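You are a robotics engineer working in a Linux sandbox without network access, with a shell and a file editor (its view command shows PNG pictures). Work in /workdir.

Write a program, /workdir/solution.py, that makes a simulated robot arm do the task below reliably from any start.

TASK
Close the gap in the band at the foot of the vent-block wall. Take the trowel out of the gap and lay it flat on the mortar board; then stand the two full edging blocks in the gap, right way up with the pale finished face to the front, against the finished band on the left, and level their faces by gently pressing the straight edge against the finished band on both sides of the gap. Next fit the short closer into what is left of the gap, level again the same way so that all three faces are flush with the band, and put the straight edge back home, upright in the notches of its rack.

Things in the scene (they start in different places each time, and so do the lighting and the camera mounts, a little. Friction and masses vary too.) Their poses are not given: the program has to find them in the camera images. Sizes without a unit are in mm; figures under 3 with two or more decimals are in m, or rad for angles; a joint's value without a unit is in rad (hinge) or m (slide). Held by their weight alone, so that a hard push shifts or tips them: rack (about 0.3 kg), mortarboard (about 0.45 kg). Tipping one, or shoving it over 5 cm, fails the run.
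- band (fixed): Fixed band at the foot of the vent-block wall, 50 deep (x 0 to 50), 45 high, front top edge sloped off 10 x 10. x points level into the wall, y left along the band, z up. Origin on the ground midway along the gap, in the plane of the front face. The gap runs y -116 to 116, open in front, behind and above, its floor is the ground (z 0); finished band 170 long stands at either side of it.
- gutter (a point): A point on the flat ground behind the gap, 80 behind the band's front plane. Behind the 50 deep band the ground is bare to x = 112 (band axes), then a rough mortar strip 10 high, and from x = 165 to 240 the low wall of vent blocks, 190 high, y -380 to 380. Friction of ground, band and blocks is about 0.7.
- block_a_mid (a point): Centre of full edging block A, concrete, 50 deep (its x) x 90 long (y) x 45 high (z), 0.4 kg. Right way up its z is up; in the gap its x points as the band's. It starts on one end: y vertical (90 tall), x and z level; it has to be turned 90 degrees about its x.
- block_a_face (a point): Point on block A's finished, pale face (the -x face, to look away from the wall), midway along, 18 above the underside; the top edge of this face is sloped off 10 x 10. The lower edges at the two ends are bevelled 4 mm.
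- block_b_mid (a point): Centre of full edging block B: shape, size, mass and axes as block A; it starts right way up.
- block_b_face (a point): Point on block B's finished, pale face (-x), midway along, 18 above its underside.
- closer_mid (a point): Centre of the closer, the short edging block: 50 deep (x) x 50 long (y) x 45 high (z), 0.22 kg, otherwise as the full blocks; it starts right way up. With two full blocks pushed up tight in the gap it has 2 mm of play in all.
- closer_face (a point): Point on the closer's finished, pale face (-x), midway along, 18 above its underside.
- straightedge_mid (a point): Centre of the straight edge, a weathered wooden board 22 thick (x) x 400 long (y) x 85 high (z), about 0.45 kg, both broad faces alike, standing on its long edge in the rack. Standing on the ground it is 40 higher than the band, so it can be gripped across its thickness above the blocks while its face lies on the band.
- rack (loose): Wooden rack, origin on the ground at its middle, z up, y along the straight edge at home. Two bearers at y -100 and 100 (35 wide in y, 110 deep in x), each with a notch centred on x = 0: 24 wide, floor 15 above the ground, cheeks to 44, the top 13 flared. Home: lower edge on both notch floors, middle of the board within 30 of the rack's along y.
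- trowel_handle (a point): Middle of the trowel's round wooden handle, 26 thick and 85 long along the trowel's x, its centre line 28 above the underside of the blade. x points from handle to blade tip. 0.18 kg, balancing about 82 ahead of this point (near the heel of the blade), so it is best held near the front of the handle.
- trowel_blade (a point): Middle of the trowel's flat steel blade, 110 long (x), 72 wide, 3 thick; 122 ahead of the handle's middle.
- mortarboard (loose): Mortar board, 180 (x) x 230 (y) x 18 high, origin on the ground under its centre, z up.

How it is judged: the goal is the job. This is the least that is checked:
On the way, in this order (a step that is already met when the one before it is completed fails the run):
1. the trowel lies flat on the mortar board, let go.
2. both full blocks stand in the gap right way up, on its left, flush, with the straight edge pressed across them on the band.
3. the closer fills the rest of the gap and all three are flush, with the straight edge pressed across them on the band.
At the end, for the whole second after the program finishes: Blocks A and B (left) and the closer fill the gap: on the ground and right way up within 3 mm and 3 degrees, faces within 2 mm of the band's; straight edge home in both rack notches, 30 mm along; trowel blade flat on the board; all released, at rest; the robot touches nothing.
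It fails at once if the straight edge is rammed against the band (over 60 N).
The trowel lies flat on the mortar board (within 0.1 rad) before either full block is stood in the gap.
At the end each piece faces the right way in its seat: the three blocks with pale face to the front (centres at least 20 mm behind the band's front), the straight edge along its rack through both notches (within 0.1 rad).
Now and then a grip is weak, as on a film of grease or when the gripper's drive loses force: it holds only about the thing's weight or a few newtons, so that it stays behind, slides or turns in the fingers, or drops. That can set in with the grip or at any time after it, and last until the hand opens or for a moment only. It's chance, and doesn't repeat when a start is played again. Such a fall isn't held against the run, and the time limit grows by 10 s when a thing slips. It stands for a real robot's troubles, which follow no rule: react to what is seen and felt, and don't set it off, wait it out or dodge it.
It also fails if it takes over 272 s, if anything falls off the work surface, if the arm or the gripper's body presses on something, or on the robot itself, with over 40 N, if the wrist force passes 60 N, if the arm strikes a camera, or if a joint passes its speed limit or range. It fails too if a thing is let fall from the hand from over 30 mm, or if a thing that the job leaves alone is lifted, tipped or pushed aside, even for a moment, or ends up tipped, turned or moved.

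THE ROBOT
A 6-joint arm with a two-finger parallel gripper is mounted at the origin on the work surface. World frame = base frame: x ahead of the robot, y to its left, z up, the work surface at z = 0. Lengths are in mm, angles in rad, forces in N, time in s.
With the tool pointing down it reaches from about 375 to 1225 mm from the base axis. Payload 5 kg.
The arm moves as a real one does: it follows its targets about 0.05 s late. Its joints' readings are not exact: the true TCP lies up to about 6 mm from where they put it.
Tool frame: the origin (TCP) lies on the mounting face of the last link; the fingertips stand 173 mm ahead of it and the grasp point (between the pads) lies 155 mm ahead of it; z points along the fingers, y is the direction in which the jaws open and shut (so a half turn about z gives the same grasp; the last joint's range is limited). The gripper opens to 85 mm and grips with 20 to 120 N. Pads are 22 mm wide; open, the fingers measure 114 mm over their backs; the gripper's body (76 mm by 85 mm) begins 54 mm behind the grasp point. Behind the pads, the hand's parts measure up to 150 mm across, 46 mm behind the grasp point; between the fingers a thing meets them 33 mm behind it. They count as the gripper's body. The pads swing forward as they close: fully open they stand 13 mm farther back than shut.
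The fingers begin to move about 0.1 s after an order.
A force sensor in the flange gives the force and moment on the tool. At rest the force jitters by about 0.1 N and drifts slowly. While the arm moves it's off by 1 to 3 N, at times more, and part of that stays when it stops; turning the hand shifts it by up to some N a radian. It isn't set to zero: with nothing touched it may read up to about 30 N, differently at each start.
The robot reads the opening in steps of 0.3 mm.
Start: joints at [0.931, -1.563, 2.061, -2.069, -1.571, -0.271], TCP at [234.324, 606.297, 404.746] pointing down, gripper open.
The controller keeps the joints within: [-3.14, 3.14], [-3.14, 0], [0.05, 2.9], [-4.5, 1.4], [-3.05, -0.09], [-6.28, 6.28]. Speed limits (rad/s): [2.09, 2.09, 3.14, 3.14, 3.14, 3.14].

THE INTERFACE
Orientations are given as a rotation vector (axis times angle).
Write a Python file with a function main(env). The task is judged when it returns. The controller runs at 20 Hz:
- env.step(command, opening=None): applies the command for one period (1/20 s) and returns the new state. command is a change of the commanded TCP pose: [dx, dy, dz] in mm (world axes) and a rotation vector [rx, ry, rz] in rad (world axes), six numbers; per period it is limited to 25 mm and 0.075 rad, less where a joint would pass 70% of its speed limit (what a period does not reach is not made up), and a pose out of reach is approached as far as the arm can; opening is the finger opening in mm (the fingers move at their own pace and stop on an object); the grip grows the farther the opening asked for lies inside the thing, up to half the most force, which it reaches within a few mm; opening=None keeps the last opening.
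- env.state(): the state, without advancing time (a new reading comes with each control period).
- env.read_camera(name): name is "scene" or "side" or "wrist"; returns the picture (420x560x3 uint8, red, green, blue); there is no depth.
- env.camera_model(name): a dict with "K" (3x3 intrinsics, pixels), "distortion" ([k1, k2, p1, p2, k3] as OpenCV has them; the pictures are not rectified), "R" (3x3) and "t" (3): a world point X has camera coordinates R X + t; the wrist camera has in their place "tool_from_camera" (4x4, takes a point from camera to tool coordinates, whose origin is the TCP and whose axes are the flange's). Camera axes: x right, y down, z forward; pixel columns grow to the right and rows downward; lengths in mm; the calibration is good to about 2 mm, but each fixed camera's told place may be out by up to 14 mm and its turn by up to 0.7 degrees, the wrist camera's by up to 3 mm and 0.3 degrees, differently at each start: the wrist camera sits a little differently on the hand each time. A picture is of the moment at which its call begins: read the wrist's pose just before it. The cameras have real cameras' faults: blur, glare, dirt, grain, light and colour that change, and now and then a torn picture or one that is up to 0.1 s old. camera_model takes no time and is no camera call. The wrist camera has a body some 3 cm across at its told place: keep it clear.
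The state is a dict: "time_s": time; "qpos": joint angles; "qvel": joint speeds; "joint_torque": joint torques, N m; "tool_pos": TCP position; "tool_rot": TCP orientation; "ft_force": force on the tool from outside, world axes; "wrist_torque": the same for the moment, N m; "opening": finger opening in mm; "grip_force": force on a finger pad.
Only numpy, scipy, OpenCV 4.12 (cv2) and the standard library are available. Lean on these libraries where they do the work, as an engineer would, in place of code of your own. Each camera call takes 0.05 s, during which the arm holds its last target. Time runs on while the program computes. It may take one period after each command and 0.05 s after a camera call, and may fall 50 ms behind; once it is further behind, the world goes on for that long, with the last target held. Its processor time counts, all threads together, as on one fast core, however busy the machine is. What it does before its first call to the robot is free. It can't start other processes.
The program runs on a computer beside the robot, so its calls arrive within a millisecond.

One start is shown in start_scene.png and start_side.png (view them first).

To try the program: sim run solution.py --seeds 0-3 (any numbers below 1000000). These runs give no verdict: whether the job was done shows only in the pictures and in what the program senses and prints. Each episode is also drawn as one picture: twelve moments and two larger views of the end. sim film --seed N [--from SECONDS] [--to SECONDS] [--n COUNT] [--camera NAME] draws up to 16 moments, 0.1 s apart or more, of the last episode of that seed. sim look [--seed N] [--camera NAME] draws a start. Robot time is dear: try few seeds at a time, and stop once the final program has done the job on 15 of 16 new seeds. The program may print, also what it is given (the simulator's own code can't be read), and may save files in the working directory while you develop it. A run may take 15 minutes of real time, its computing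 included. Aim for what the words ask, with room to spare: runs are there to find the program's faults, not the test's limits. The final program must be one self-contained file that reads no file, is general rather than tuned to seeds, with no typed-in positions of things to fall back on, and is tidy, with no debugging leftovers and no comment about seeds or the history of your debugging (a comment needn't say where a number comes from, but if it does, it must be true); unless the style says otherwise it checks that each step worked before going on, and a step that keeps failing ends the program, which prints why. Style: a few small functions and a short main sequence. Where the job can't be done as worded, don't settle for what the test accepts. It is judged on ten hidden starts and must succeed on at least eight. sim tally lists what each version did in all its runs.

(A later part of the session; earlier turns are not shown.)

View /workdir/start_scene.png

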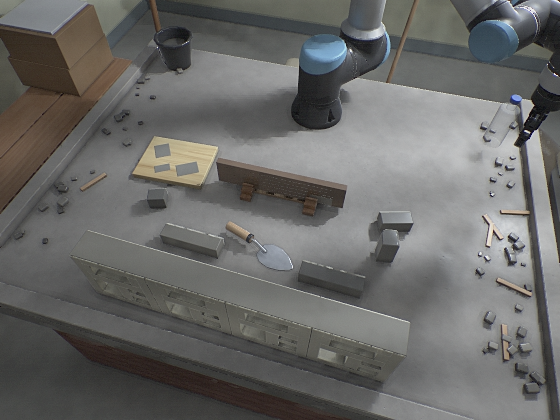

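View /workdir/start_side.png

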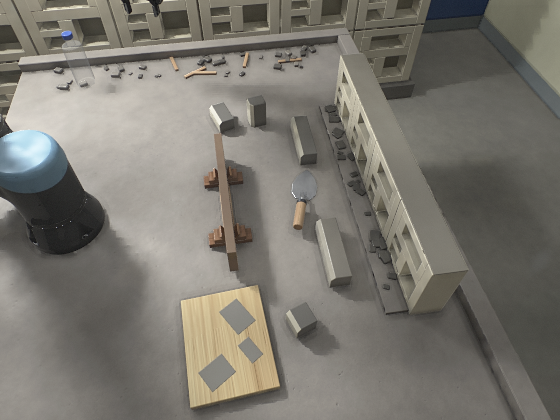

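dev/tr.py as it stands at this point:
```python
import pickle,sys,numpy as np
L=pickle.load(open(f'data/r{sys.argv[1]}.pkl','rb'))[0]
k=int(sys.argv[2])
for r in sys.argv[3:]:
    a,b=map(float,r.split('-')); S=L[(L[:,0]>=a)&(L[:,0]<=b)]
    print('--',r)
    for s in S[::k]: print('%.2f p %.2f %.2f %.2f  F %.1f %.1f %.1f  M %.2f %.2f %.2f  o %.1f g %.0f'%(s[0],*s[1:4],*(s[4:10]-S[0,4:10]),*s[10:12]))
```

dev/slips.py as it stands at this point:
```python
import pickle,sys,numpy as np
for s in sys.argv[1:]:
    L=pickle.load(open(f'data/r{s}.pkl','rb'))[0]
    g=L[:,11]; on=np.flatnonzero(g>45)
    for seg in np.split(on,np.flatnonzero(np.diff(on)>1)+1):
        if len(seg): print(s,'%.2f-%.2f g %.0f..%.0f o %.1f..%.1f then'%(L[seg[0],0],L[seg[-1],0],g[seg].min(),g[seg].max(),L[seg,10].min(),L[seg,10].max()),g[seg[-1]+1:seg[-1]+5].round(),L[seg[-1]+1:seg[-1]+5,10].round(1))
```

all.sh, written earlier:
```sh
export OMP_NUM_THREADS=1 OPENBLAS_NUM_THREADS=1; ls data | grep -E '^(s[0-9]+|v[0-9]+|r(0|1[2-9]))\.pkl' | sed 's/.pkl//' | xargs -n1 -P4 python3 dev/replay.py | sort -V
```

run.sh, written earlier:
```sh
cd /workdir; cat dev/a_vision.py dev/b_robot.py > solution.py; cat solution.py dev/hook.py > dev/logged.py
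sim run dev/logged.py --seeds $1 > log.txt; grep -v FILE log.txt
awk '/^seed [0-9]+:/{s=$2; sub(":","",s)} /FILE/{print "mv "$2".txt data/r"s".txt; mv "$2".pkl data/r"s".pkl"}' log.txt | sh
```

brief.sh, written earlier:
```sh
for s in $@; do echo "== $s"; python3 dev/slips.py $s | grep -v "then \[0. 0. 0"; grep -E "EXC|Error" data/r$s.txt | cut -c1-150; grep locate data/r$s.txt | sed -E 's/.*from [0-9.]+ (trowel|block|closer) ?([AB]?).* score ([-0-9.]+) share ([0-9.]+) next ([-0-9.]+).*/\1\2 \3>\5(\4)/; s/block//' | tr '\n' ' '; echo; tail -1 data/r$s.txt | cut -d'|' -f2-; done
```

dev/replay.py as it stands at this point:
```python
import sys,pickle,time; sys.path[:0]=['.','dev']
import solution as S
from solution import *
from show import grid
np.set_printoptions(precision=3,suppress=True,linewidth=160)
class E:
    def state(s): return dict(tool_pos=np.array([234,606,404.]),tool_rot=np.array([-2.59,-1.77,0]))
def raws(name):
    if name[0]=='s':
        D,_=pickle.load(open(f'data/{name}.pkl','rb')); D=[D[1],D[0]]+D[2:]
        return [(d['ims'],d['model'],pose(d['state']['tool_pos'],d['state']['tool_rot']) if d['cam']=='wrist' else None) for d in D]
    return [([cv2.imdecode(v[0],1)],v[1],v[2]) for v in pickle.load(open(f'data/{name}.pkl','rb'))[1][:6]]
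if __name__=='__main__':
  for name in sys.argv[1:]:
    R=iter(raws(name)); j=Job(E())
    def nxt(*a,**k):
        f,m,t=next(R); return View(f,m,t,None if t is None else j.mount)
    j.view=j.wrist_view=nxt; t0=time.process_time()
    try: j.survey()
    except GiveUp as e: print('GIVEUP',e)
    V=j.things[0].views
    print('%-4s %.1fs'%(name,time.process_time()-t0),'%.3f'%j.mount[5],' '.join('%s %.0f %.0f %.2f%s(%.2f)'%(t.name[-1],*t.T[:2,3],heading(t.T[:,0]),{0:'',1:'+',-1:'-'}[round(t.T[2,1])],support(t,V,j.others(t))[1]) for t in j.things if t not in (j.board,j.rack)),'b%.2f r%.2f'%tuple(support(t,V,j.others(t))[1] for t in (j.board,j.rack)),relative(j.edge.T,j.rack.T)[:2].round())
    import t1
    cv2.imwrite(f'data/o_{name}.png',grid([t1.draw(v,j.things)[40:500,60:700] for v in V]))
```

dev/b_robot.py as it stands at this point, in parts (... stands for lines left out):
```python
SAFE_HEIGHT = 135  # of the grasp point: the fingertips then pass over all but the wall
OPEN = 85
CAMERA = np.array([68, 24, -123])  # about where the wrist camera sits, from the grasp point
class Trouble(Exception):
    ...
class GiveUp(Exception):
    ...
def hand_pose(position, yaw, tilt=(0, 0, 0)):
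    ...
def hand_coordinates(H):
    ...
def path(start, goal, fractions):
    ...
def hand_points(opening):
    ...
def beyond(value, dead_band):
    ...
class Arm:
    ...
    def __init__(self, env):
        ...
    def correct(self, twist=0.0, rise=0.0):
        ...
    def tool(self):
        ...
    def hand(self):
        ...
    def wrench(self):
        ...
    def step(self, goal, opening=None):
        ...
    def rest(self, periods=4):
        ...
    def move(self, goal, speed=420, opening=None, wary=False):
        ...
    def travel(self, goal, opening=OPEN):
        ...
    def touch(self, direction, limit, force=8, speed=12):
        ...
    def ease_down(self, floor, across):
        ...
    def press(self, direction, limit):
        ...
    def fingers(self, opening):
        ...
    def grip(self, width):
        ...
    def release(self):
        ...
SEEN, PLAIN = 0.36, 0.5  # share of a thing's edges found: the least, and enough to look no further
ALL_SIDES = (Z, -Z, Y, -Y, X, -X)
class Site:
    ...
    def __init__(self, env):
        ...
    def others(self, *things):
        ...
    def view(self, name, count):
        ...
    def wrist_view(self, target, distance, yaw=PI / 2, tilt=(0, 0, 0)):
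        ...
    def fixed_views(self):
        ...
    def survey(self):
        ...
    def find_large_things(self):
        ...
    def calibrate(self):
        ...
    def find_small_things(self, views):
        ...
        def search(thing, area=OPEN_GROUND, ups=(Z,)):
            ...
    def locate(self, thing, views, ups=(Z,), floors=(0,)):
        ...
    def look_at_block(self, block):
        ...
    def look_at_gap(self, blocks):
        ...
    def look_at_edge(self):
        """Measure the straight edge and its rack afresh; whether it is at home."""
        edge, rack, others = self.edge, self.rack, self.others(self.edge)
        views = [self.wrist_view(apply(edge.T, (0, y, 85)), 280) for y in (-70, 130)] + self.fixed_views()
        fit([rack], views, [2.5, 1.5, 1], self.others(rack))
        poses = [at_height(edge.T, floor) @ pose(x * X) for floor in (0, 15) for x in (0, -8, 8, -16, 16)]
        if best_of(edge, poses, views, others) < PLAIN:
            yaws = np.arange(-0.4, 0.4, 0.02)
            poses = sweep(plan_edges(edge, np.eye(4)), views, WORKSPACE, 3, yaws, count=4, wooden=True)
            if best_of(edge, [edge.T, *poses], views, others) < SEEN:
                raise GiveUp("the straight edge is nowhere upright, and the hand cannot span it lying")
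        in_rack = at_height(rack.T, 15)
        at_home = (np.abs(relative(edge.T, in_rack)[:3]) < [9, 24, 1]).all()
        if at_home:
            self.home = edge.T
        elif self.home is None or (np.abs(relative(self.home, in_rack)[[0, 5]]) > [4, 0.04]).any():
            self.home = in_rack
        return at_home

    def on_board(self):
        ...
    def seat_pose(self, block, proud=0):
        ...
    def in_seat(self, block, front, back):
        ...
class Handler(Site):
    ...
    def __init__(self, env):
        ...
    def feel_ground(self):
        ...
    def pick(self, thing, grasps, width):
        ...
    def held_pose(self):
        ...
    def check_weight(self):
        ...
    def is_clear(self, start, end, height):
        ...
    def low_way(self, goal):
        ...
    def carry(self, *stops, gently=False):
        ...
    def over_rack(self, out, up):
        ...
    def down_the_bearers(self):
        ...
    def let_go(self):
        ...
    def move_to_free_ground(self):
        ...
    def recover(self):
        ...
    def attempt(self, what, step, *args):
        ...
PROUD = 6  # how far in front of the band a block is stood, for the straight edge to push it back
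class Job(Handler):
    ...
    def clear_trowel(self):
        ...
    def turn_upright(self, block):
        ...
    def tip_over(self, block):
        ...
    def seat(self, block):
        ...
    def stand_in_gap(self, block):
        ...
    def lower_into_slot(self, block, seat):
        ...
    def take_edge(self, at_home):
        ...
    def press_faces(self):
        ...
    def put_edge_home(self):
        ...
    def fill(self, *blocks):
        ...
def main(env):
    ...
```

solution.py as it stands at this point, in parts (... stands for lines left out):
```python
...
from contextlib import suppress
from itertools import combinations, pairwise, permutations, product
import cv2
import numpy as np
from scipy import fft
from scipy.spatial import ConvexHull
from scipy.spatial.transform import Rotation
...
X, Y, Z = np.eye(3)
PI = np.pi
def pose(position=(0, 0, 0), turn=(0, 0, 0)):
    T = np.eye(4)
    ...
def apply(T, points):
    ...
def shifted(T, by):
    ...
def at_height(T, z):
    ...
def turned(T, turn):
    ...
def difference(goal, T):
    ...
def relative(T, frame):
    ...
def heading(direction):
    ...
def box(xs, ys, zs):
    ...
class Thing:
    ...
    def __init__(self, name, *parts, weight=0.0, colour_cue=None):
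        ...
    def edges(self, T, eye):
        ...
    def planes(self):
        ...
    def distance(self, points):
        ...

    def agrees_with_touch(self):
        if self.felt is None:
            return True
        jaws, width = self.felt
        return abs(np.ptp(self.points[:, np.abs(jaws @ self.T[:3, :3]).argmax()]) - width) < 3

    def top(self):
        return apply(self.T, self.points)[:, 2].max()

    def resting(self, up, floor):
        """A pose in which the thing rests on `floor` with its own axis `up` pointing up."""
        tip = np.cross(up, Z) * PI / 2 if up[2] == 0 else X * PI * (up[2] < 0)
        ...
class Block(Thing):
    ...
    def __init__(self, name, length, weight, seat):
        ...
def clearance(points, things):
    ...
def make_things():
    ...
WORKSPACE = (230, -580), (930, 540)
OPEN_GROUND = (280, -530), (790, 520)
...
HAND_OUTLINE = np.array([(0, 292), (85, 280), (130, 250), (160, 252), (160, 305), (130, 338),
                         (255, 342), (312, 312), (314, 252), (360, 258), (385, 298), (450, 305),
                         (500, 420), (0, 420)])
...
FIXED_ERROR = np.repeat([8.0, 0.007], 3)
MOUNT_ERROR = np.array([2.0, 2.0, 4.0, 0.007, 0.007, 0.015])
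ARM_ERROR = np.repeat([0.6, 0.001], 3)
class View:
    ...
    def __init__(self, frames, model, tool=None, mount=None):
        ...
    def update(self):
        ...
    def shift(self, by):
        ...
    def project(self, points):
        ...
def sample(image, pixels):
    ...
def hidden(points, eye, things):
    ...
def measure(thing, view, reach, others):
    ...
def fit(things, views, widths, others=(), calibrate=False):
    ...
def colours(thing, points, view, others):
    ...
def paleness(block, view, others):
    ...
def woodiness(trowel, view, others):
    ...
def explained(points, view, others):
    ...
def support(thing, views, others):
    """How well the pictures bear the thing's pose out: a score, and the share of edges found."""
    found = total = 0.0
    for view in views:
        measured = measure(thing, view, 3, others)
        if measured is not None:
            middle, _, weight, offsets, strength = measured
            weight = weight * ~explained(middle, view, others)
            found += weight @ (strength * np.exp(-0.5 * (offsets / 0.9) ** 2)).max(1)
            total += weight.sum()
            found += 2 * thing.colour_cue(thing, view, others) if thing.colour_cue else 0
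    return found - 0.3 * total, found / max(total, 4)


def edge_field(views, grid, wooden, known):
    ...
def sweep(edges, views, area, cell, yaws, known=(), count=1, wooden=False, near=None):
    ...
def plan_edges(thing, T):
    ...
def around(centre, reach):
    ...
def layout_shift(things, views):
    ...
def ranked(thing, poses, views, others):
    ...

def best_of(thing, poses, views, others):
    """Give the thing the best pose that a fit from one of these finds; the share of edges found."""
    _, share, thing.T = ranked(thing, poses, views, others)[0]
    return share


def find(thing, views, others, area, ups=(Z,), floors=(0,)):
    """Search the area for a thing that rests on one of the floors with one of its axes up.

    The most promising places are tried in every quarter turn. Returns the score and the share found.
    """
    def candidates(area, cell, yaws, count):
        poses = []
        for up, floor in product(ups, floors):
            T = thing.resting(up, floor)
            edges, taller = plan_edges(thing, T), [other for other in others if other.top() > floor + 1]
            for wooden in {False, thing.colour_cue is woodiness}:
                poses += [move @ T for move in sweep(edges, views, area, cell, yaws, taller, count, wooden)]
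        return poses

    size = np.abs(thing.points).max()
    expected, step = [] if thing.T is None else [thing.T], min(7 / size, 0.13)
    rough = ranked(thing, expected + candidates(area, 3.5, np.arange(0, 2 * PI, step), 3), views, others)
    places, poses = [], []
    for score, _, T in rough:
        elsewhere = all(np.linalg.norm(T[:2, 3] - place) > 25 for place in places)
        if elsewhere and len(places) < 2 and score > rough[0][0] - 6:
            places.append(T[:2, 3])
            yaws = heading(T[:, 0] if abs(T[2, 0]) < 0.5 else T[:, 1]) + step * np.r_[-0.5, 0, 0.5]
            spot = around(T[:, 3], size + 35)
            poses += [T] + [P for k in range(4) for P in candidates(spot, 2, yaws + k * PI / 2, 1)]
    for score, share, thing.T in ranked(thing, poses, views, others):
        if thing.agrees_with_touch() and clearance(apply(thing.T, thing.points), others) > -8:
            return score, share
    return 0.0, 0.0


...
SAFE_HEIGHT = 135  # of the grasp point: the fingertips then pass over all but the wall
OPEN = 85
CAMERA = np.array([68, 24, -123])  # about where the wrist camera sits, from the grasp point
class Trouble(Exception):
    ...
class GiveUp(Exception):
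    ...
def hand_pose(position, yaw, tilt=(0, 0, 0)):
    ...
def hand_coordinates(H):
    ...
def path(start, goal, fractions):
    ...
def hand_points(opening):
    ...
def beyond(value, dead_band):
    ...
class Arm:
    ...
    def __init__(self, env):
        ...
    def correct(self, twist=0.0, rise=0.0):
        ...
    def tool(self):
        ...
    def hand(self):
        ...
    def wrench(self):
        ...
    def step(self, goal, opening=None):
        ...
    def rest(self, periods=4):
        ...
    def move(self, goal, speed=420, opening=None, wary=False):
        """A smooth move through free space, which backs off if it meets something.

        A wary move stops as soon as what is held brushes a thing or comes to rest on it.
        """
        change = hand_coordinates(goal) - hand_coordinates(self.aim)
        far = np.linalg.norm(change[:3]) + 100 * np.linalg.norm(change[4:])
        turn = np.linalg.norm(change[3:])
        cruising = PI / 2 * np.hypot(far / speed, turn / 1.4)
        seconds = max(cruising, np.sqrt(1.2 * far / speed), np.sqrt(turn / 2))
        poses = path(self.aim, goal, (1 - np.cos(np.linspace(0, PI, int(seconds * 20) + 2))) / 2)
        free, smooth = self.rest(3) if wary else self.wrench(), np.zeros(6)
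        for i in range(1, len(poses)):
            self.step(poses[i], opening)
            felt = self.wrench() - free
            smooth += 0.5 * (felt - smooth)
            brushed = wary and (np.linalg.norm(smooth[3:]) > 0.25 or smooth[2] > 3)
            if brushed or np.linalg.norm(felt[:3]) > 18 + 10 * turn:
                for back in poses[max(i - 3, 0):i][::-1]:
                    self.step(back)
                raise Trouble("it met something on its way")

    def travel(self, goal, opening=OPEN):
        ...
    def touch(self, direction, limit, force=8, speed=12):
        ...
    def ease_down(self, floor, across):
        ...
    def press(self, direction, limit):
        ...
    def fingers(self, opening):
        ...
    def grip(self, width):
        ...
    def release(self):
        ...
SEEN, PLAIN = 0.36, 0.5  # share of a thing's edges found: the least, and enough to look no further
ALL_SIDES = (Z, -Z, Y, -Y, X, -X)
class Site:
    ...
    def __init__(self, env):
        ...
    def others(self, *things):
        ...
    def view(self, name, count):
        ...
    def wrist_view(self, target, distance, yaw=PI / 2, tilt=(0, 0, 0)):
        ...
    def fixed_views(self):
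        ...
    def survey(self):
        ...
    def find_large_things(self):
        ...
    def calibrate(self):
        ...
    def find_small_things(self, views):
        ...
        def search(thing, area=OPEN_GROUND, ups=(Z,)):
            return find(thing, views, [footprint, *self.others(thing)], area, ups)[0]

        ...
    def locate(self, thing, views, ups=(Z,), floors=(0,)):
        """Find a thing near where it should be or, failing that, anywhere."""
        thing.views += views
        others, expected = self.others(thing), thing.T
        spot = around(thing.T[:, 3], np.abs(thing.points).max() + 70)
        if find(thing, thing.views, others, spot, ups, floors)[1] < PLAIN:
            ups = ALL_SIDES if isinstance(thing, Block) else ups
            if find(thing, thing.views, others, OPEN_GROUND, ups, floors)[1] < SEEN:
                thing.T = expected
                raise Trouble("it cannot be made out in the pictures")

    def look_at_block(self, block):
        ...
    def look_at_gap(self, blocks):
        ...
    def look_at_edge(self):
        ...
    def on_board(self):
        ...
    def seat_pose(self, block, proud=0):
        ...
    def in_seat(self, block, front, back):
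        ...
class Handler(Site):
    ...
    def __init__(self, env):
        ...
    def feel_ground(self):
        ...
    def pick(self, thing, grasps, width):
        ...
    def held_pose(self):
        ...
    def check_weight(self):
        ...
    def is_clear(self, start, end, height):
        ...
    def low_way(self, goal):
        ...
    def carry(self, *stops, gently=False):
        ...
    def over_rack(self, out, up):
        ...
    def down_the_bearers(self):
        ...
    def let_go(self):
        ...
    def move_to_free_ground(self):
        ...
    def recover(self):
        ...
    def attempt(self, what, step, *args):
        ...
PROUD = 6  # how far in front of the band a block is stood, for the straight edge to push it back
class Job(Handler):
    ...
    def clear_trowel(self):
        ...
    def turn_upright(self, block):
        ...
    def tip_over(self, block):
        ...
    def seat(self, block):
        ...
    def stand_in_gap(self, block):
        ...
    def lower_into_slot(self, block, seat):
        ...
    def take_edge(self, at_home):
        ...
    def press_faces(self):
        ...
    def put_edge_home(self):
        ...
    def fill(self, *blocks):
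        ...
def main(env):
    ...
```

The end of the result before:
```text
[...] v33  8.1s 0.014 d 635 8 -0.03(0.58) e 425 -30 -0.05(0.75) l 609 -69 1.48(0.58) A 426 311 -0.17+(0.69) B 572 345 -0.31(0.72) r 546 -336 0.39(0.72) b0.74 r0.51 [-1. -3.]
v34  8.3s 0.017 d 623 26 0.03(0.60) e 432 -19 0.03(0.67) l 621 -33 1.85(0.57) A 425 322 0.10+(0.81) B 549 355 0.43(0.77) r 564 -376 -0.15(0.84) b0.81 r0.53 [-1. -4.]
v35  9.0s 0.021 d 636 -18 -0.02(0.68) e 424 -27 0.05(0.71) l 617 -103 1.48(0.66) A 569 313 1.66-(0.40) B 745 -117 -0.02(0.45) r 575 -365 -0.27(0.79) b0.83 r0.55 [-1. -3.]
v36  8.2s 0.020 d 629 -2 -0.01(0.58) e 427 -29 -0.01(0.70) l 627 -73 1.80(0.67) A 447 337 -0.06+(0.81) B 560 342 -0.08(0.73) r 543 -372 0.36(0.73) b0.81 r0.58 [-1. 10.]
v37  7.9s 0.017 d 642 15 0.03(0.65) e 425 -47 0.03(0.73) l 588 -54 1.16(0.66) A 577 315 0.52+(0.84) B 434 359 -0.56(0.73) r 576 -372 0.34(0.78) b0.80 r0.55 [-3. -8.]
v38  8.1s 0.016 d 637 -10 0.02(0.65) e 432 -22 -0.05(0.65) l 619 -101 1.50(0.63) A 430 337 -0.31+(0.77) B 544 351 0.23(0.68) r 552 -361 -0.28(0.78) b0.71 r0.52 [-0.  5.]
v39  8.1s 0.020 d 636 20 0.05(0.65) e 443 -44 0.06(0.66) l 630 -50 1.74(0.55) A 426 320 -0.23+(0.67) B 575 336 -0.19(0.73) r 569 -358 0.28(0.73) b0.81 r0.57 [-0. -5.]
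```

```bash
cd /workdir; python3 - <<'E'
s=open('dev/a_vision.py').read()
s=s.replace('''        if thing.agrees_with_touch() and clearance(apply(thing.T, thing.points), others) > -8:
''','''        if thing.agrees_with_touch() and thing.stands_free(others):
''').replace('''    def top(self):''','''    def stands_free(self, others):
        points = apply(self.T, self.points)
        foot = np.r_[points[:, :2].mean(0), points[:, 2].min() + 5]
        return clearance(points, others) > -8 and clearance(foot[None], others) > 0

    def top(self):''')
s=s.replace("def find(thing, views, others, area, ups=(Z,), floors=(0,)):","def find(thing, views, others, area, ups=(Z,), floors=(0,), count=3):").replace("np.arange(0, 2 * PI, step), 3), views, others)","np.arange(0, 2 * PI, step), count), views, others)")
s=s.replace('''    expected, step = [] if thing.T is None else [thing.T], min(7 / size, 0.13)
    rough = ranked(thing, expected + candidates(area, 3.5, np.arange(0, 2 * PI, step), count), views, others)
''','''    step = min(7 / size, 0.13)
    poses = candidates(area, 3.5, np.arange(0, 2 * PI, step), count)
    rough = ranked(thing, poses if thing.T is None else [thing.T, *poses], views, others)
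''')
open('dev/a_vision.py','w').write(s)
s=open('dev/b_robot.py').read()
s=s.replace("*self.others(thing)], area, ups)[0]","*self.others(thing)], area, ups, count=10)[0]").replace("OPEN_GROUND, ups, floors)[1]","OPEN_GROUND, ups, floors, count=5)[1]")
open('dev/b_robot.py','w').write(s)
E
cat dev/a_vision.py dev/b_robot.py > solution.py
cat > dev/rank.py <<'E'
from replay import *
log=[]; _sw=S.sweep
def sw(e,v,area,cell,yaws,known=(),count=1,wooden=False,near=None):
    r=_sw(e,v,area,cell,yaws,known,count,wooden,near)
    if count==10: log.append((cur[0],r))
    return r
S.sweep=sw; cur=[0]; _f=S.find
def f(t,*a,**k): cur[0]=t; return _f(t,*a,**k)
S.find=f
name=sys.argv[1]; R=iter(raws(name)); j=Job(E())
def nxt(*a,**k):
    f,m,t=next(R); return View(f,m,t,None if t is None else j.mount)
j.view=j.wrist_view=nxt; t0=time.process_time(); j.survey(); V=j.band.views
print('%-4s %.1fs'%(name,time.process_time()-t0),' '.join(t.name[-1]+str(next((i for i,M in enumerate(r) if np.linalg.norm((M-t.T)[:2,3])<16),'-')) for t,r in log),' '.join('%s %.0f %.0f %.2f%s(%.2f)'%(t.name[-1],*t.T[:2,3],heading(t.T[:,0]),{0:'',1:'+',-1:'-'}[round(t.T[2,1])],support(t,V,j.others(t))[1]) for t in j.things[4:]))
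E
sed 's/replay.py/rank.py/' dev/all.sh | sh
```

```text
r0   10.4s l0 l0 A0 A0 B0 r0 r0 B0 l 630 -64 1.63(0.66) A 563 325 0.15+(0.82) B 420 339 0.58(0.76) r 567 -343 -0.13(0.81)
r12  11.3s l0 l0 A0 A0 B0 r2 r5 B- l 577 -38 1.12(0.58) A 549 341 0.40+(0.81) B 438 371 0.46(0.82) r 553 -366 0.21(0.67)
r13  11.0s l0 l0 A0 A0 B0 r0 r0 B0 l 586 -74 1.18(0.55) A 552 340 -0.09+(0.84) B 436 350 0.52(0.84) r 580 -346 0.33(0.74)
r14  11.4s l- l0 A0 A0 B0 r0 r0 B- l 637 -75 1.72(0.58) A 431 343 -0.06-(0.64) B 562 333 0.47(0.76) r 543 -376 0.29(0.75)
r15  9.9s l2 l0 A0 A0 B0 r0 r1 B0 l 603 -61 1.32(0.62) A 440 348 0.48+(0.76) B 566 356 0.11(0.73) r 547 -337 0.21(0.75)
s0   12.2s l0 l0 A0 A0 B0 r0 r0 B0 l 630 -64 1.62(0.71) A 565 328 0.08+(0.80) B 421 343 0.62(0.65) r 567 -342 -0.10(0.79)
s1   10.9s l0 l0 A0 A0 B0 r0 r1 B0 l 605 -46 1.48(0.62) A 584 335 0.49+(0.71) B 442 345 -0.26(0.69) r 542 -327 -0.44(0.74)
s2   9.1s l0 l0 A0 A0 B0 r0 r0 B0 l 576 -62 1.04(0.66) A 557 338 0.28+(0.68) B 430 352 0.24(0.90) r 540 -371 0.45(0.77)
s3   10.2s l0 l0 A0 A0 B0 r0 r0 B0 l 572 -82 1.18(0.59) A 416 351 -0.17+(0.74) B 570 351 0.35(0.70) r 535 -341 -0.49(0.89)
s4   10.5s l0 l0 A0 A0 B0 r0 r0 B0 l 600 -66 1.13(0.60) A 550 327 -0.39+(0.76) B 440 371 0.56(0.77) r 552 -364 0.17(0.85)
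s5   10.3s l0 l0 A0 A0 B0 r0 r1 B0 l 582 -46 1.07(0.58) A 427 324 -0.44+(0.70) B 563 359 0.47(0.66) r 578 -375 -0.63(0.73)
s6   10.6s l0 l0 A0 A0 B0 r- r0 B0 l 607 -70 1.33(0.66) A 438 315 0.00+(0.77) B 566 350 0.44(0.71) r 541 -353 -0.20(0.83)
s7   10.2s l0 l0 A0 A0 B0 r0 r0 B- l 626 -20 1.72(0.66) A 417 319 -0.44+(0.76) B 541 348 0.51(0.82) r 566 -350 -0.31(0.83)
s8   10.0s l0 l0 A0 A0 B0 r0 r0 B0 l 606 -44 1.40(0.62) A 536 317 -0.23+(0.76) B 447 339 -0.13(0.78) r 564 -354 -0.34(0.78)
s9   9.8s l0 l0 A0 A0 B0 r0 r0 B0 l 650 -62 1.88(0.64) A 580 342 0.50+(0.77) B 427 365 0.07(0.90) r 580 -370 0.14(0.67)
s10  10.2s l0 l0 A0 A0 B0 r0 r0 B0 l 610 -76 1.49(0.58) A 437 333 -0.22+(0.77) B 569 335 0.47(0.73) r 556 -334 0.01(0.75)
s11  9.6s l0 l0 A0 A0 B0 r0 r0 B0 l 589 -89 1.26(0.57) A 578 316 0.29+(0.74) B 436 358 -0.42(0.82) r 557 -337 0.31(0.83)
v16  9.8s l6 l0 A0 A0 B0 r0 r2 B0 l 619 -32 1.57(0.55) A 433 318 -0.31+(0.68) B 554 351 0.34(0.72) r 583 -373 0.34(0.67)
v17  9.7s l0 l0 A0 A0 B0 r0 r0 B0 l 619 -93 1.54(0.59) A 423 328 -0.06+(0.74) B 571 358 -0.36(0.78) r 552 -333 0.60(0.78)
v18  10.3s l0 l0 A0 A0 B0 r0 r0 B4 l 617 -48 1.49(0.61) A 414 337 -0.50+(0.75) B 572 337 0.07(0.76) r 565 -349 0.49(0.73)
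v19  8.9s l0 l0 A0 A0 B0 r0 r0 B0 l 603 -33 1.45(0.60) A 420 312 -0.01+(0.77) B 567 349 0.56(0.80) r 553 -344 -0.46(0.83)
v20  10.4s l0 l0 A0 A0 B0 r0 r0 B- l 596 -36 1.44(0.57) A 551 338 -0.14+(0.69) B 449 340 0.14(0.88) r 550 -368 -0.40(0.80)
v21  9.5s l0 l0 A0 A0 B0 r0 r0 B0 l 596 -41 1.48(0.60) A 567 328 -0.16+(0.74) B 421 334 -0.54(0.77) r 543 -358 0.28(0.69)
v22  10.2s l0 l0 A0 A0 B0 r0 r0 B0 l 627 -65 1.79(0.58) A 432 318 0.02+(0.79) B 564 346 0.03(0.78) r 574 -347 -0.11(0.86)
v23  10.9s l3 l0 A1 A0 B0 r0 r0 B0 l 623 -34 1.79(0.72) A 438 322 0.43+(0.86) B 560 349 0.04(0.83) r 540 -372 -0.05(0.86)
v24  10.4s l0 l0 A0 A0 B0 r0 r1 B0 l 582 -65 1.14(0.65) A 435 329 -0.10+(0.79) B 540 356 -0.48(0.77) r 556 -357 0.10(0.69)
v25  10.3s l1 l0 A0 A0 B0 r0 r2 B0 l 608 -110 1.72(0.70) A 559 329 0.06+(0.74) B 431 339 -0.50(0.76) r 548 -357 0.27(0.64)
v26  11.1s l5 l0 A0 A0 B0 r0 r0 B0 l 598 -79 1.23(0.64) A 436 349 0.45+(0.72) B 573 338 -0.30(0.66) r 565 -363 -0.14(0.74)
v27  8.8s l0 l0 A0 A0 B0 r0 r0 B0 l 604 -73 1.26(0.60) A 455 317 0.48+(0.80) B 554 354 -0.04(0.82) r 537 -345 -0.12(0.80)
v28  9.9s l0 l0 A0 A0 B0 r0 r0 B- l 600 -24 1.18(0.70) A 433 321 -0.00+(0.76) B 573 354 0.26(0.72) r 579 -366 0.32(0.76)
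v29  10.1s l0 l0 A1 A1 B0 r0 r2 B4 l 583 -79 1.36(0.61) A 561 341 -0.26+(0.68) B 448 346 0.14(0.89) r 545 -363 0.07(0.64)
v30  10.1s l0 l0 A0 A0 B0 r0 r2 B0 l 602 -28 1.36(0.52) A 553 334 0.06+(0.77) B 438 341 0.56(0.72) r 557 -353 0.10(0.71)
v31  10.1s l0 l0 A0 A0 B0 r0 r0 B0 l 606 -101 1.20(0.61) A 449 332 0.10+(0.83) B 562 364 -0.42(0.83) r 569 -342 0.22(0.74)
v32  9.9s l0 l0 A1 A1 B0 r0 r0 B0 l 615 -41 1.62(0.51) A 568 339 -0.02+(0.83) B 439 368 -0.51(0.77) r 543 -359 0.07(0.76)
v33  10.0s l0 l0 A0 A0 B0 r0 r0 B0 l 609 -69 1.48(0.58) A 426 311 -0.17+(0.69) B 572 345 -0.31(0.72) r 546 -336 0.39(0.72)
v34  10.1s l0 l0 A0 A0 B0 r0 r1 B0 l 621 -33 1.85(0.57) A 425 322 0.10+(0.81) B 549 355 0.43(0.77) r 564 -376 -0.15(0.84)
v35  9.3s l0 l0 A3 A3 B0 r0 r2 B0 l 617 -103 1.49(0.66) A 448 314 -0.01+(0.73) B 569 343 0.07(0.72) r 575 -365 -0.27(0.79)
v36  10.6s l0 l0 A1 A1 B0 r0 r0 B0 l 627 -73 1.80(0.67) A 447 337 -0.06+(0.81) B 560 342 -0.08(0.73) r 543 -372 0.36(0.73)
v37  10.0s l3 l0 A0 A0 B0 r0 r0 B0 l 588 -54 1.16(0.66) A 577 315 0.52+(0.84) B 434 359 -0.56(0.73) r 576 -372 0.34(0.78)
v38  11.0s l0 l0 A0 A0 B0 r0 r0 B0 l 619 -101 1.50(0.63) A 430 337 -0.31+(0.77) B 544 351 0.23(0.68) r 552 -361 -0.28(0.78)
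v39  10.5s l0 l0 A0 A0 B0 r0 r0 B0 l 630 -50 1.74(0.55) A 426 320 -0.23+(0.67) B 575 336 -0.19(0.73) r 569 -358 0.28(0.73)
```

```bash
cd /workdir; python3 - <<'E'
s=open('dev/b_robot.py').read()
s=s.replace('''        poses = [at_height(edge.T, floor) @ pose(x * X) for floor in (0, 15) for x in (0, -8, 8, -16, 16)]
''','''        nudges = [pose(axis * d) for axis in (X, Y) for d in (-16, -8, 8, 16)] + [pose()]
        poses = [at_height(edge.T, floor) @ nudge for floor in (0, 15) for nudge in nudges]
''')
open('dev/b_robot.py','w').write(s)
E
sed -i 's/--seeds $1/--seeds "$1"/' dev/run.sh; sh dev/run.sh 12,14,24,31 | grep -vE "drawn|done: [^l]|printed"; sh dev/brief.sh 12 14 24 31
```

```text
seed 12: ran (190.19 s, 16.99 s of it while the program computed)
  peaks (forces smoothed over 0.04 s; joint_speed as a share of its limit): {'wrist_N': 22.26, 'joint_speed': 0.48}
     32.9 s  done: lay the trowel on the board
    128.6 s  done: level the two full blocks
    187.2 s  done: level all three blocks
seed 14: ran (193.98 s, 19.98 s of it while the program computed)
  peaks (forces smoothed over 0.04 s; joint_speed as a share of its limit): {'wrist_N': 28.99, 'joint_speed': 0.46}
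     36.3 s  done: lay the trowel on the board
    132.0 s  done: level the two full blocks
    190.4 s  done: level all three blocks
seed 24: ran (205.5 s, 20.05 s of it while the program computed)
  peaks (forces smoothed over 0.04 s; joint_speed as a share of its limit): {'wrist_N': 22.18, 'joint_speed': 0.46}
     33.8 s  done: lay the trowel on the board
     93.1 s  stand block A in the gap: it met nothing on its left
    145.3 s  done: level the two full blocks
    202.9 s  done: level all three blocks
seed 31: ran (196.52 s, 18.52 s of it while the program computed)
  peaks (forces smoothed over 0.04 s; joint_speed as a share of its limit): {'wrist_N': 20.6, 'joint_speed': 0.46}
     33.5 s  done: lay the trowel on the board
    129.6 s  done: level the two full blocks
    157.6 s  press the straight edge on the band: it slipped out of the fingers
    193.4 s  done: level all three blocks
4 run
== 12
trowel 47.8>16.3(0.60) trowel 18.3>-0.8(0.64) A 49.0>28.5(0.72) A 34.7>21.3(0.78) B 53.7>34.4(0.77) B 17.5>4.2(0.80) A 68.4>42.8(0.77) A 19.4>6.5(0.88) closer 28.6>18.5(0.60) closer 8.4>5.2(0.84) 
 block B [-0.334 -0.219 -0.02 ] 0.81 | block A [-0.555 -0.318 -0.   ] 1.00 | closer [-0.546 -0.158  0.013] 0.97
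== 14
trowel 30.0>16.0(0.56) trowel 15.2>-2.0(0.57) A 35.6>26.6(0.69) A 34.9>17.9(0.85) B 56.6>28.4(0.76) B 19.4>2.6(0.89) A 69.2>35.8(0.84) A 20.8>13.5(0.87) closer 34.5>17.2(0.65) closer 11.4>7.1(1.06) 
 block B [-0.366 -0.94   0.003] 0.91 | block A [-0.26  -1.191 -0.   ] 0.86 | closer [-0.642 -0.622  0.   ] 1.12
== 24
24 106.03-106.23 g 62..63 o 49.0..49.2 then [40. 32. 31. 63.] [49.2 49.5 49.5 49. ]
trowel 37.4>15.4(0.69) trowel 15.2>1.9(0.69) A 26.9>21.0(0.78) A 15.1>8.3(0.83) B 32.3>23.4(0.73) B 13.6>8.9(0.85) A 29.5>19.5(0.80) A 13.5>10.4(0.83) A 27.5>20.2(0.79) A 13.2>9.9(0.81) closer 20.5>14.5(0.60) closer 7.2>6.6(1.10) 
 block B [-0.199 -1.735  0.003] 1.03 | block A [-0.593  0.262 -0.005] 0.96 | closer [ 0.193  1.16  -0.019] 1.09
== 31
31 156.74-156.94 g 59..59 o 21.5..21.5 then [14. 10.  9.  8.] [21.8 21.8 21.8 21.8]
trowel 52.7>14.1(0.63) trowel 15.7>-1.0(0.59) A 41.0>25.4(0.74) A 31.6>13.9(0.78) B 55.3>27.0(0.76) B 21.3>13.4(0.95) A 62.3>27.8(0.77) A 21.5>12.8(0.93) closer 41.6>21.8(0.70) closer 12.0>7.0(1.10) 
 block B [-0.378 -1.472 -0.007] 0.97 | block A [-0.24  -1.201  0.003] 0.96 | closer [-0.217 -0.28  -0.003] 1.12
```

```bash
cd /workdir; python3 - <<'E'
s=open('dev/a_vision.py').read()
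s=s.replace('''    for score, share, thing.T in ranked(thing, poses, views, others):
        if thing.agrees''','''    results = ranked(thing, poses, views, others)
    if expected and thing.sure:  # what was seen before stands, unless clearly outdone
        results.sort(key=lambda r: -r[0] - 2.5 * (np.linalg.norm(difference(r[2], expected[0])[3:]) < 0.3))
    for score, share, thing.T in results:
        if thing.agrees''').replace('''    step = min(7 / size, 0.13)
    poses = candidates(area, 3.5, np.arange(0, 2 * PI, step), count)
    rough = ranked(thing, poses if thing.T is None else [thing.T, *poses], views, others)
''','''    step = min(7 / size, 0.13)
    expected = [] if thing.T is None else [thing.T]
    rough = ranked(thing, expected + candidates(area, 3.5, np.arange(0, 2 * PI, step), count), views, others)
''').replace('''    """How well the pictures bear the thing's pose out: a score, and the share of edges found."""''','''    """How well the pictures bear the thing's pose out: a score, and the share of edges found.

    The right colour counts as two more pieces of edge in each view.
    """''')
open('dev/a_vision.py','w').write(s)
E
cat dev/a_vision.py dev/b_robot.py > solution.py
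cat > dev/inject.py <<'E'

_st=_Env.step; _ON=[None]
def _step(s,c,o=None):
    j=_J[0]
    if o is not None: _ON[0]=None
    if _ON[0] is None and j.held is not None and j.arm.width and TRIG:
        b=relative(j.arm.aim,j.band.T); r=relative(j.arm.aim,j.home) if j.home is not None else None
        if TRIG[0](j,b,r,c): TRIG.pop(0); _ON[0]=[j.arm.width,0]; _say('INJECT EXC',j.held.name,b[:3])
    if _ON[0]:
        _ON[0][1]+=1; w,n=_ON[0]
        o=w+1.2 if n<60 and j.arm.state['grip_force']>0.2 or n<4 else w-14
        if o<w: _ON[0]=None
    return _st(s,c,o)
_Env.step=_step
E
mk(){ cat solution.py dev/hook.py > dev/inj$1.py; echo "TRIG=[$2]" >> dev/inj$1.py; cat dev/inject.py >> dev/inj$1.py; }
mk 1 "lambda j,b,r,c: j.held is j.b and b[1]<230, lambda j,b,r,c: j.held is j.edge and 30<r[0]<45 and c[0]>0, lambda j,b,r,c: j.held is j.closer and b[2]>70 and b[0]>-5"
mk 2 "lambda j,b,r,c: j.held is j.a and j.arm.aim[2,2]<-.97, lambda j,b,r,c: j.held is j.edge and b[0]>-15"
mk 3 "lambda j,b,r,c: j.held is j.trowel and b[1]<-200, lambda j,b,r,c: j.held is j.edge and 45<r[0]<62 and c[0]<-.3, lambda j,b,r,c: j.held is j.edge and r[0]<15 and c[0]<-.3"
for i in 1 2 3; do (sim run dev/inj$i.py --seeds 1$((i+5)) > log$i.txt; awk '/^seed [0-9]+:/{s=$2; sub(":","",s)} /FILE/{print "mv "$2".txt data/r"s".txt; mv "$2".pkl data/r"s".pkl"}' log$i.txt | sh) ; done; cat log1.txt log2.txt log3.txt | grep -vE "FILE|printed"; grep INJECT data/r1[678].txt
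```

```text
seed 16: ran (231.92 s, 24.62 s of it while the program computed)
  peaks (forces smoothed over 0.04 s; joint_speed as a share of its limit): {'wrist_N': 21.33, 'joint_speed': 0.47}
     32.3 s  done: lay the trowel on the board
     58.6 s  done: turn block A right way up
     68.0 s  stand block B in the gap: it slid in the fingers
     83.1 s  done: stand block B in the gap
     91.0 s  stand block A in the gap: it does not hang from the hand
    100.6 s  stand block A in the gap: it does not hang from the hand
    120.1 s  done: stand block A in the gap
    128.2 s  press the straight edge on the band: it met something on its way
    147.8 s  done: press the straight edge on the band
    162.9 s  done: put the straight edge home
    165.0 s  done: level the two full blocks
    178.8 s  stand closer in the gap: it slipped out of the fingers
    191.1 s  done: stand closer in the gap
    210.9 s  done: press the straight edge on the band
    226.0 s  done: put the straight edge home
    228.1 s  done: level all three blocks
seed 16 drawn, picture: /workdir/pics/film_63_16.png
1 run
seed 17: ran (197.09 s, 21.04 s of it while the program computed)
  peaks (forces smoothed over 0.04 s; joint_speed as a share of its limit): {'wrist_N': 23.88, 'joint_speed': 0.46}
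     20.5 s  lay the trowel on the board: it slipped out of the fingers
     38.7 s  done: lay the trowel on the board
     59.4 s  turn block A right way up: it slid in the fingers
     63.5 s  done: turn block A right way up
     80.2 s  done: stand block B in the gap
    100.0 s  done: stand block A in the gap
    119.3 s  done: press the straight edge on the band
    133.6 s  done: put the straight edge home
    135.7 s  done: level the two full blocks
    157.3 s  done: stand closer in the gap
    176.4 s  done: press the straight edge on the band
    191.1 s  done: put the straight edge home
    193.3 s  done: level all three blocks
seed 17 drawn, picture: /workdir/pics/film_64_17.png
1 run
seed 18: stopped at 115.47 s: the force at the wrist passed 60 N (115.47 s, 11.7 s of it while the program computed)
  peaks (forces smoothed over 0.04 s; joint_speed as a share of its limit): {'wrist_N': 60.52, 'joint_speed': 0.49}
     31.9 s  done: lay the trowel on the board
     57.5 s  done: turn block A right way up
     72.9 s  done: stand block B in the gap
     90.9 s  done: stand block A in the gap
    110.2 s  done: press the straight edge on the band
    115.4 s  put the straight edge home: it met something on its way
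seed 18 drawn, picture: /workdir/pics/film_65_18.png
1 run
data/r16.txt:  66.6 INJECT EXC block B [-76.345 224.468  37.5  ]
data/r16.txt: 127.8 INJECT EXC straight edge [-192.779  -46.473  118.   ]
data/r16.txt: 178.4 INJECT EXC closer [ -1.761 -90.     80.821]
data/r17.txt:  54.2 INJECT EXC block A [-226.076  349.318   88.029]
data/r17.txt: 116.8 INJECT EXC straight edge [-14.6    -0.     67.711]
data/r18.txt:  21.9 INJECT EXC trowel [ -33.696 -210.296   88.   ]
data/r18.txt: 115.0 INJECT EXC straight edge [-139.827  -54.003  101.399]
```

```bash
cd /workdir; python3 dev/tr.py 18 1 114.5-116; grep -A8 INJECT data/r18.txt | cut -c1-150|head -8; python3 dev/slips.py 16 18 | grep -v "then \[0. 0. 0";  grep -B3 -A3 "91.0 \|100.6 " data/r16.txt | cut -c1-150; python3 dev/tr.py 16 2 90.0-91.4; sim film --seed 18 --from 114.4 --to 115.5 --n 8 --camera side
```

```text
-- 114.5-116
114.50 p 517.48 -29.52 231.73  F 0.0 0.0 0.0  M 0.00 0.00 0.00  o 21.5 g 59
114.55 p 516.20 -29.57 232.90  F 0.5 -0.2 0.1  M -0.00 0.00 0.00  o 21.5 g 59
114.60 p 514.68 -29.62 234.28  F 0.7 0.5 0.7  M -0.01 0.02 0.00  o 21.5 g 59
114.65 p 512.94 -29.68 235.88  F 0.9 -0.2 0.6  M 0.00 0.02 0.02  o 21.5 g 59
114.70 p 510.99 -29.75 237.66  F 0.5 0.1 0.4  M 0.00 0.01 0.01  o 21.5 g 59
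114.75 p 508.88 -29.81 239.61  F 0.4 -0.3 -0.0  M 0.01 -0.00 0.00  o 21.5 g 59
114.80 p 506.60 -29.89 241.68  F -0.4 0.3 0.1  M -0.00 0.02 -0.02  o 21.5 g 59
114.85 p 504.20 -29.98 243.86  F 0.1 -0.6 1.2  M -0.01 0.03 -0.00  o 21.5 g 59
114.90 p 501.72 -30.06 246.13  F 0.0 -0.3 -0.0  M 0.01 0.02 -0.01  o 21.5 g 59
114.95 p 499.18 -30.15 248.46  F -0.2 -0.2 0.3  M -0.00 0.04 -0.01  o 21.5 g 59
115.00 p 496.60 -30.23 250.81  F 0.0 -0.7 1.3  M -0.01 0.04 0.01  o 21.5 g 59
115.05 p 494.04 -30.32 253.16  F 0.0 0.0 0.2  M 0.01 0.02 -0.00  o 21.5 g 59
115.10 p 491.50 -30.41 255.48  F -0.5 -0.1 1.0  M -0.01 0.05 0.00  o 21.5 g 59
115.15 p 489.04 -30.49 257.74  F 0.1 -0.0 0.7  M 0.00 0.06 0.00  o 21.5 g 59
115.20 p 486.74 -30.60 259.99  F 0.1 0.4 2.4  M -0.01 -0.16 -0.01  o 22.6 g 1
115.25 p 484.60 -30.72 262.16  F -1.0 0.5 5.4  M 0.01 0.04 -0.01  o 22.6 g 0
115.30 p 483.64 -30.69 263.36  F -2.2 -0.3 6.6  M 0.01 0.31 -0.00  o 22.6 g 0
115.35 p 485.19 -30.65 262.02  F -0.3 -0.5 5.9  M -0.01 -0.17 -0.02  o 22.6 g 1
115.40 p 488.15 -30.82 260.95  F -2.0 4.2 35.5  M 1.34 1.12 0.06  o 20.4 g 59
115.45 p 490.73 -31.06 260.39  F -9.4 10.4 70.2  M 2.97 3.91 0.06  o 20.4 g 66
  21.9 INJECT EXC trowel [ -33.696 -210.296   88.   ]
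  26.1 wary 100 [0.043 0.703]
  30.1 touch from 26.1 [-0. -0. -1.] True band-frame [-207.  -486.    47.4] yaw 0.085
  33.3 locate from 32.4 trowel [ 408.9 -484.    18. ] yaw 1.621 up [0. 0. 1.] score 16.2 share 0.61 next 0.5
  38.1 touch from 36.6 [-0. -0. -1.] True band-frame [ 0.  -0.  17.1] yaw 0.044
  38.1 feel_ground from 33.3 0.8994837559482676
  42.8 locate from 42.4 block A [412.8 337.5  45. ] yaw -0.477 up [0. 1. 0.] score 43.1 share 0.70 next 30.2
  45.3 grip from 44.9 49.2 F 61 d [-1.14 -0.24  5.11  0.83 -0.07  0.24] band-frame [-237.9  305.6   73.2] yaw -0.432
16 65.24-66.69 g 62..64 o 49.0..49.0 then [ 0.  1.  0. 63.] [50.  50.  50.  48.7]
16 90.24-90.34 g 62..62 o 49.2..49.2 then [34. 30. 28. 26.] [49.5 49.5 49.5 49.5]
16 99.82-99.92 g 62..62 o 49.2..49.2 then [12. 10.  9.  9.] [49.8 49.8 49.8 49.8]
16 126.05-127.95 g 59..59 o 21.5..21.5 then [ 0.  0.  0. 61.] [22.6 22.6 22.6 20.4]
18 19.51-21.97 g 59..60 o 24.2..24.2 then [15. 14. 14. 14.] [25.6 25.6 25.6 25.6]
18 96.66-115.15 g 58..62 o 21.5..21.5 then [1. 0. 0. 1.] [22.6 22.6 22.6 22.6]
18 115.40-115.45 g 59..66 o 20.4..20.4 then [] []
  83.8 locate from 83.7 block B [667.9 102.9  22.5] yaw -0.005 up [0. 0. 1.] score 19.2 share 0.89 next 14.8 off [-3.964  0.59   0.   ]
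  88.1 locate from 87.5 block A [392.8 298.3  22.5] yaw -0.279 up [0. 0. 1.] score 72.0 share 0.85 next 40.4
  90.3 grip from 89.9 49.2 F 62 d [-0.69 -0.11  6.8   0.    0.41  0.02] band-frame [-254.7  265.7   27.8] yaw -0.274
  92.3 touch from 91.0 [-0. -0. -1.] False band-frame [-255.   265.6   25.1] yaw -0.274
  92.7 recover from 91.0 
  97.7 locate from 96.2 block A [393.3 298.   22.5] yaw -0.280 up [0. 0. 1.] score 35.5 share 0.84 next 19.4
  99.9 grip from 99.5 49.2 F 62 d [-0.55 -0.14  6.72 -0.02  0.37  0.02] band-frame [-254.2  265.4   27.8] yaw -0.275
 101.9 touch from 100.6 [-0. -0. -1.] False band-frame [-254.6  265.3   24.8] yaw -0.275
 102.3 recover from 100.6 
 107.4 locate from 105.7 block A [393.7 297.8  22.5] yaw -0.280 up [0. 0. 1.] score 35.5 share 0.84 next 20.1
 109.6 grip from 109.2 49.2 F 62 d [-0.44 -0.37  6.32 -0.02  0.37  0.01] band-frame [-253.8  265.2   27.8] yaw -0.275
 110.2 weight block A 1.17 0.006
-- 90.0-91.4
90.04 p 392.78 298.26 181.57  F 0.0 0.0 0.0  M 0.00 0.00 0.00  o 72.1 g 0
90.14 p 392.78 298.26 181.58  F -0.1 -0.2 -0.1  M -0.00 -0.01 0.00  o 59.0 g 0
90.24 p 393.01 298.34 181.85  F -2.0 -0.3 6.1  M -0.01 0.81 0.02  o 49.2 g 62
90.34 p 393.00 298.33 181.84  F -0.8 -0.2 6.9  M 0.00 0.41 0.01  o 49.2 g 62
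90.58 p 392.67 298.21 182.48  F 0.1 -0.1 -3.3  M 0.01 -0.01 -0.00  o 49.5 g 30
90.67 p 392.63 298.20 186.65  F -0.3 0.5 -2.9  M 0.06 0.11 0.00  o 49.5 g 26
90.78 p 392.69 298.25 190.80  F -1.5 0.0 -2.0  M 0.07 0.22 -0.03  o 49.5 g 22
90.88 p 392.71 298.26 191.63  F -0.9 0.3 -1.3  M 0.13 0.14 -0.02  o 49.5 g 24
90.97 p 392.77 298.27 191.62  F -1.5 -0.1 1.0  M 0.03 0.43 -0.02  o 49.5 g 29
91.08 p 392.77 298.26 191.61  F -1.8 -0.1 1.0  M 0.02 0.44 -0.03  o 49.5 g 29
91.17 p 392.77 298.27 191.61  F -1.8 0.1 1.3  M 0.01 0.47 -0.02  o 49.5 g 29
91.28 p 392.81 298.29 191.01  F -2.0 0.1 2.4  M 0.16 0.53 -0.01  o 49.5 g 31
91.38 p 392.81 298.30 189.80  F -2.2 -0.0 3.1  M 0.15 0.51 -0.02  o 49.5 g 32
picture: /workdir/pics/part_1_18.png
```

```bash
cd /workdir; python3 - <<'E'
s=open('dev/b_robot.py').read()
old='''                    self.step(back)
'''
assert old in s
s=s.replace(old,'''                    self.step(at_height(back, max(back[2, 3], self.aim[2, 3])))
''').replace("which backs off if it meets something.","which backs off, never downwards, if it meets something.").replace('"""A smooth move through free space, which','"""A smooth move which')
open('dev/b_robot.py','w').write(s)
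E
cat dev/a_vision.py dev/b_robot.py > solution.py
mk(){ cat solution.py dev/hook.py > dev/inj$1.py; echo "TRIG=[$2]" >> dev/inj$1.py; cat dev/inject.py >> dev/inj$1.py; }
mk 3 "lambda j,b,r,c: j.held is j.edge and 45<r[0]<62 and c[0]<-.3, lambda j,b,r,c: j.held is j.edge and r[0]<15 and c[0]<-.3"
mk 4 "lambda j,b,r,c: j.held is j.a and j.arm.aim[2,2]<-.85, lambda j,b,r,c: j.held is j.edge and 10<r[0]<22 and c[0]>0.3"
sed -i 's/o=w+1.2 if n<60 and j.arm.state\[.grip_force.\]>0.2 or n<4 else w-14/o=w+2.5 if n<12 else w-14/' dev/inj4.py
for i in 3 4; do (sim run dev/inj$i.py --seeds 1$((i+5)) > log$i.txt; awk '/^seed [0-9]+:/{s=$2; sub(":","",s)} /FILE/{print "mv "$2".txt data/r"s".txt; mv "$2".pkl data/r"s".pkl"}' log$i.txt | sh) ; done; cat log3.txt log4.txt | grep -vE "FILE|printed"; grep INJECT data/r1[89].txt
```

```text
seed 18: ran (203.78 s, 16.68 s of it while the program computed)
  peaks (forces smoothed over 0.04 s; joint_speed as a share of its limit): {'wrist_N': 23.41, 'joint_speed': 0.49}
     36.1 s  done: lay the trowel on the board
     63.0 s  done: turn block A right way up
     78.4 s  done: stand block B in the gap
     96.4 s  done: stand block A in the gap
    115.7 s  done: press the straight edge on the band
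    120.7 s  put the straight edge home: it met something on its way
    135.1 s  put the straight edge home: it met something on its way
    139.9 s  done: put the straight edge home
    142.0 s  done: level the two full blocks
    164.6 s  done: stand closer in the gap
    183.9 s  done: press the straight edge on the band
    198.7 s  done: put the straight edge home
    200.7 s  done: level all three blocks
seed 18 drawn, picture: /workdir/pics/film_66_18.png
1 run
seed 19: ran (198.73 s, 18.68 s of it while the program computed)
  peaks (forces smoothed over 0.04 s; joint_speed as a share of its limit): {'wrist_N': 24.12, 'joint_speed': 0.48}
     31.6 s  done: lay the trowel on the board
     51.4 s  turn block A right way up: it slid in the fingers
     55.9 s  done: turn block A right way up
     72.8 s  done: stand block B in the gap
     92.3 s  done: stand block A in the gap
    100.1 s  press the straight edge on the band: it met something on its way
    121.2 s  done: press the straight edge on the band
    136.0 s  done: put the straight edge home
    138.0 s  done: level the two full blocks
    159.9 s  done: stand closer in the gap
    179.1 s  done: press the straight edge on the band
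    193.9 s  done: put the straight edge home
    195.9 s  done: level all three blocks
seed 19 drawn, picture: /workdir/pics/film_67_19.png
1 run
data/r18.txt: 120.4 INJECT EXC straight edge [-140.156  -51.652  103.61 ]
data/r18.txt: 134.7 INJECT EXC straight edge [-187.317  -55.494  118.03 ]
data/r19.txt:  47.2 INJECT EXC block A [-230.541  271.206   88.029]
data/r19.txt:  99.8 INJECT EXC straight edge [-191.495  -53.091  118.   ]
```

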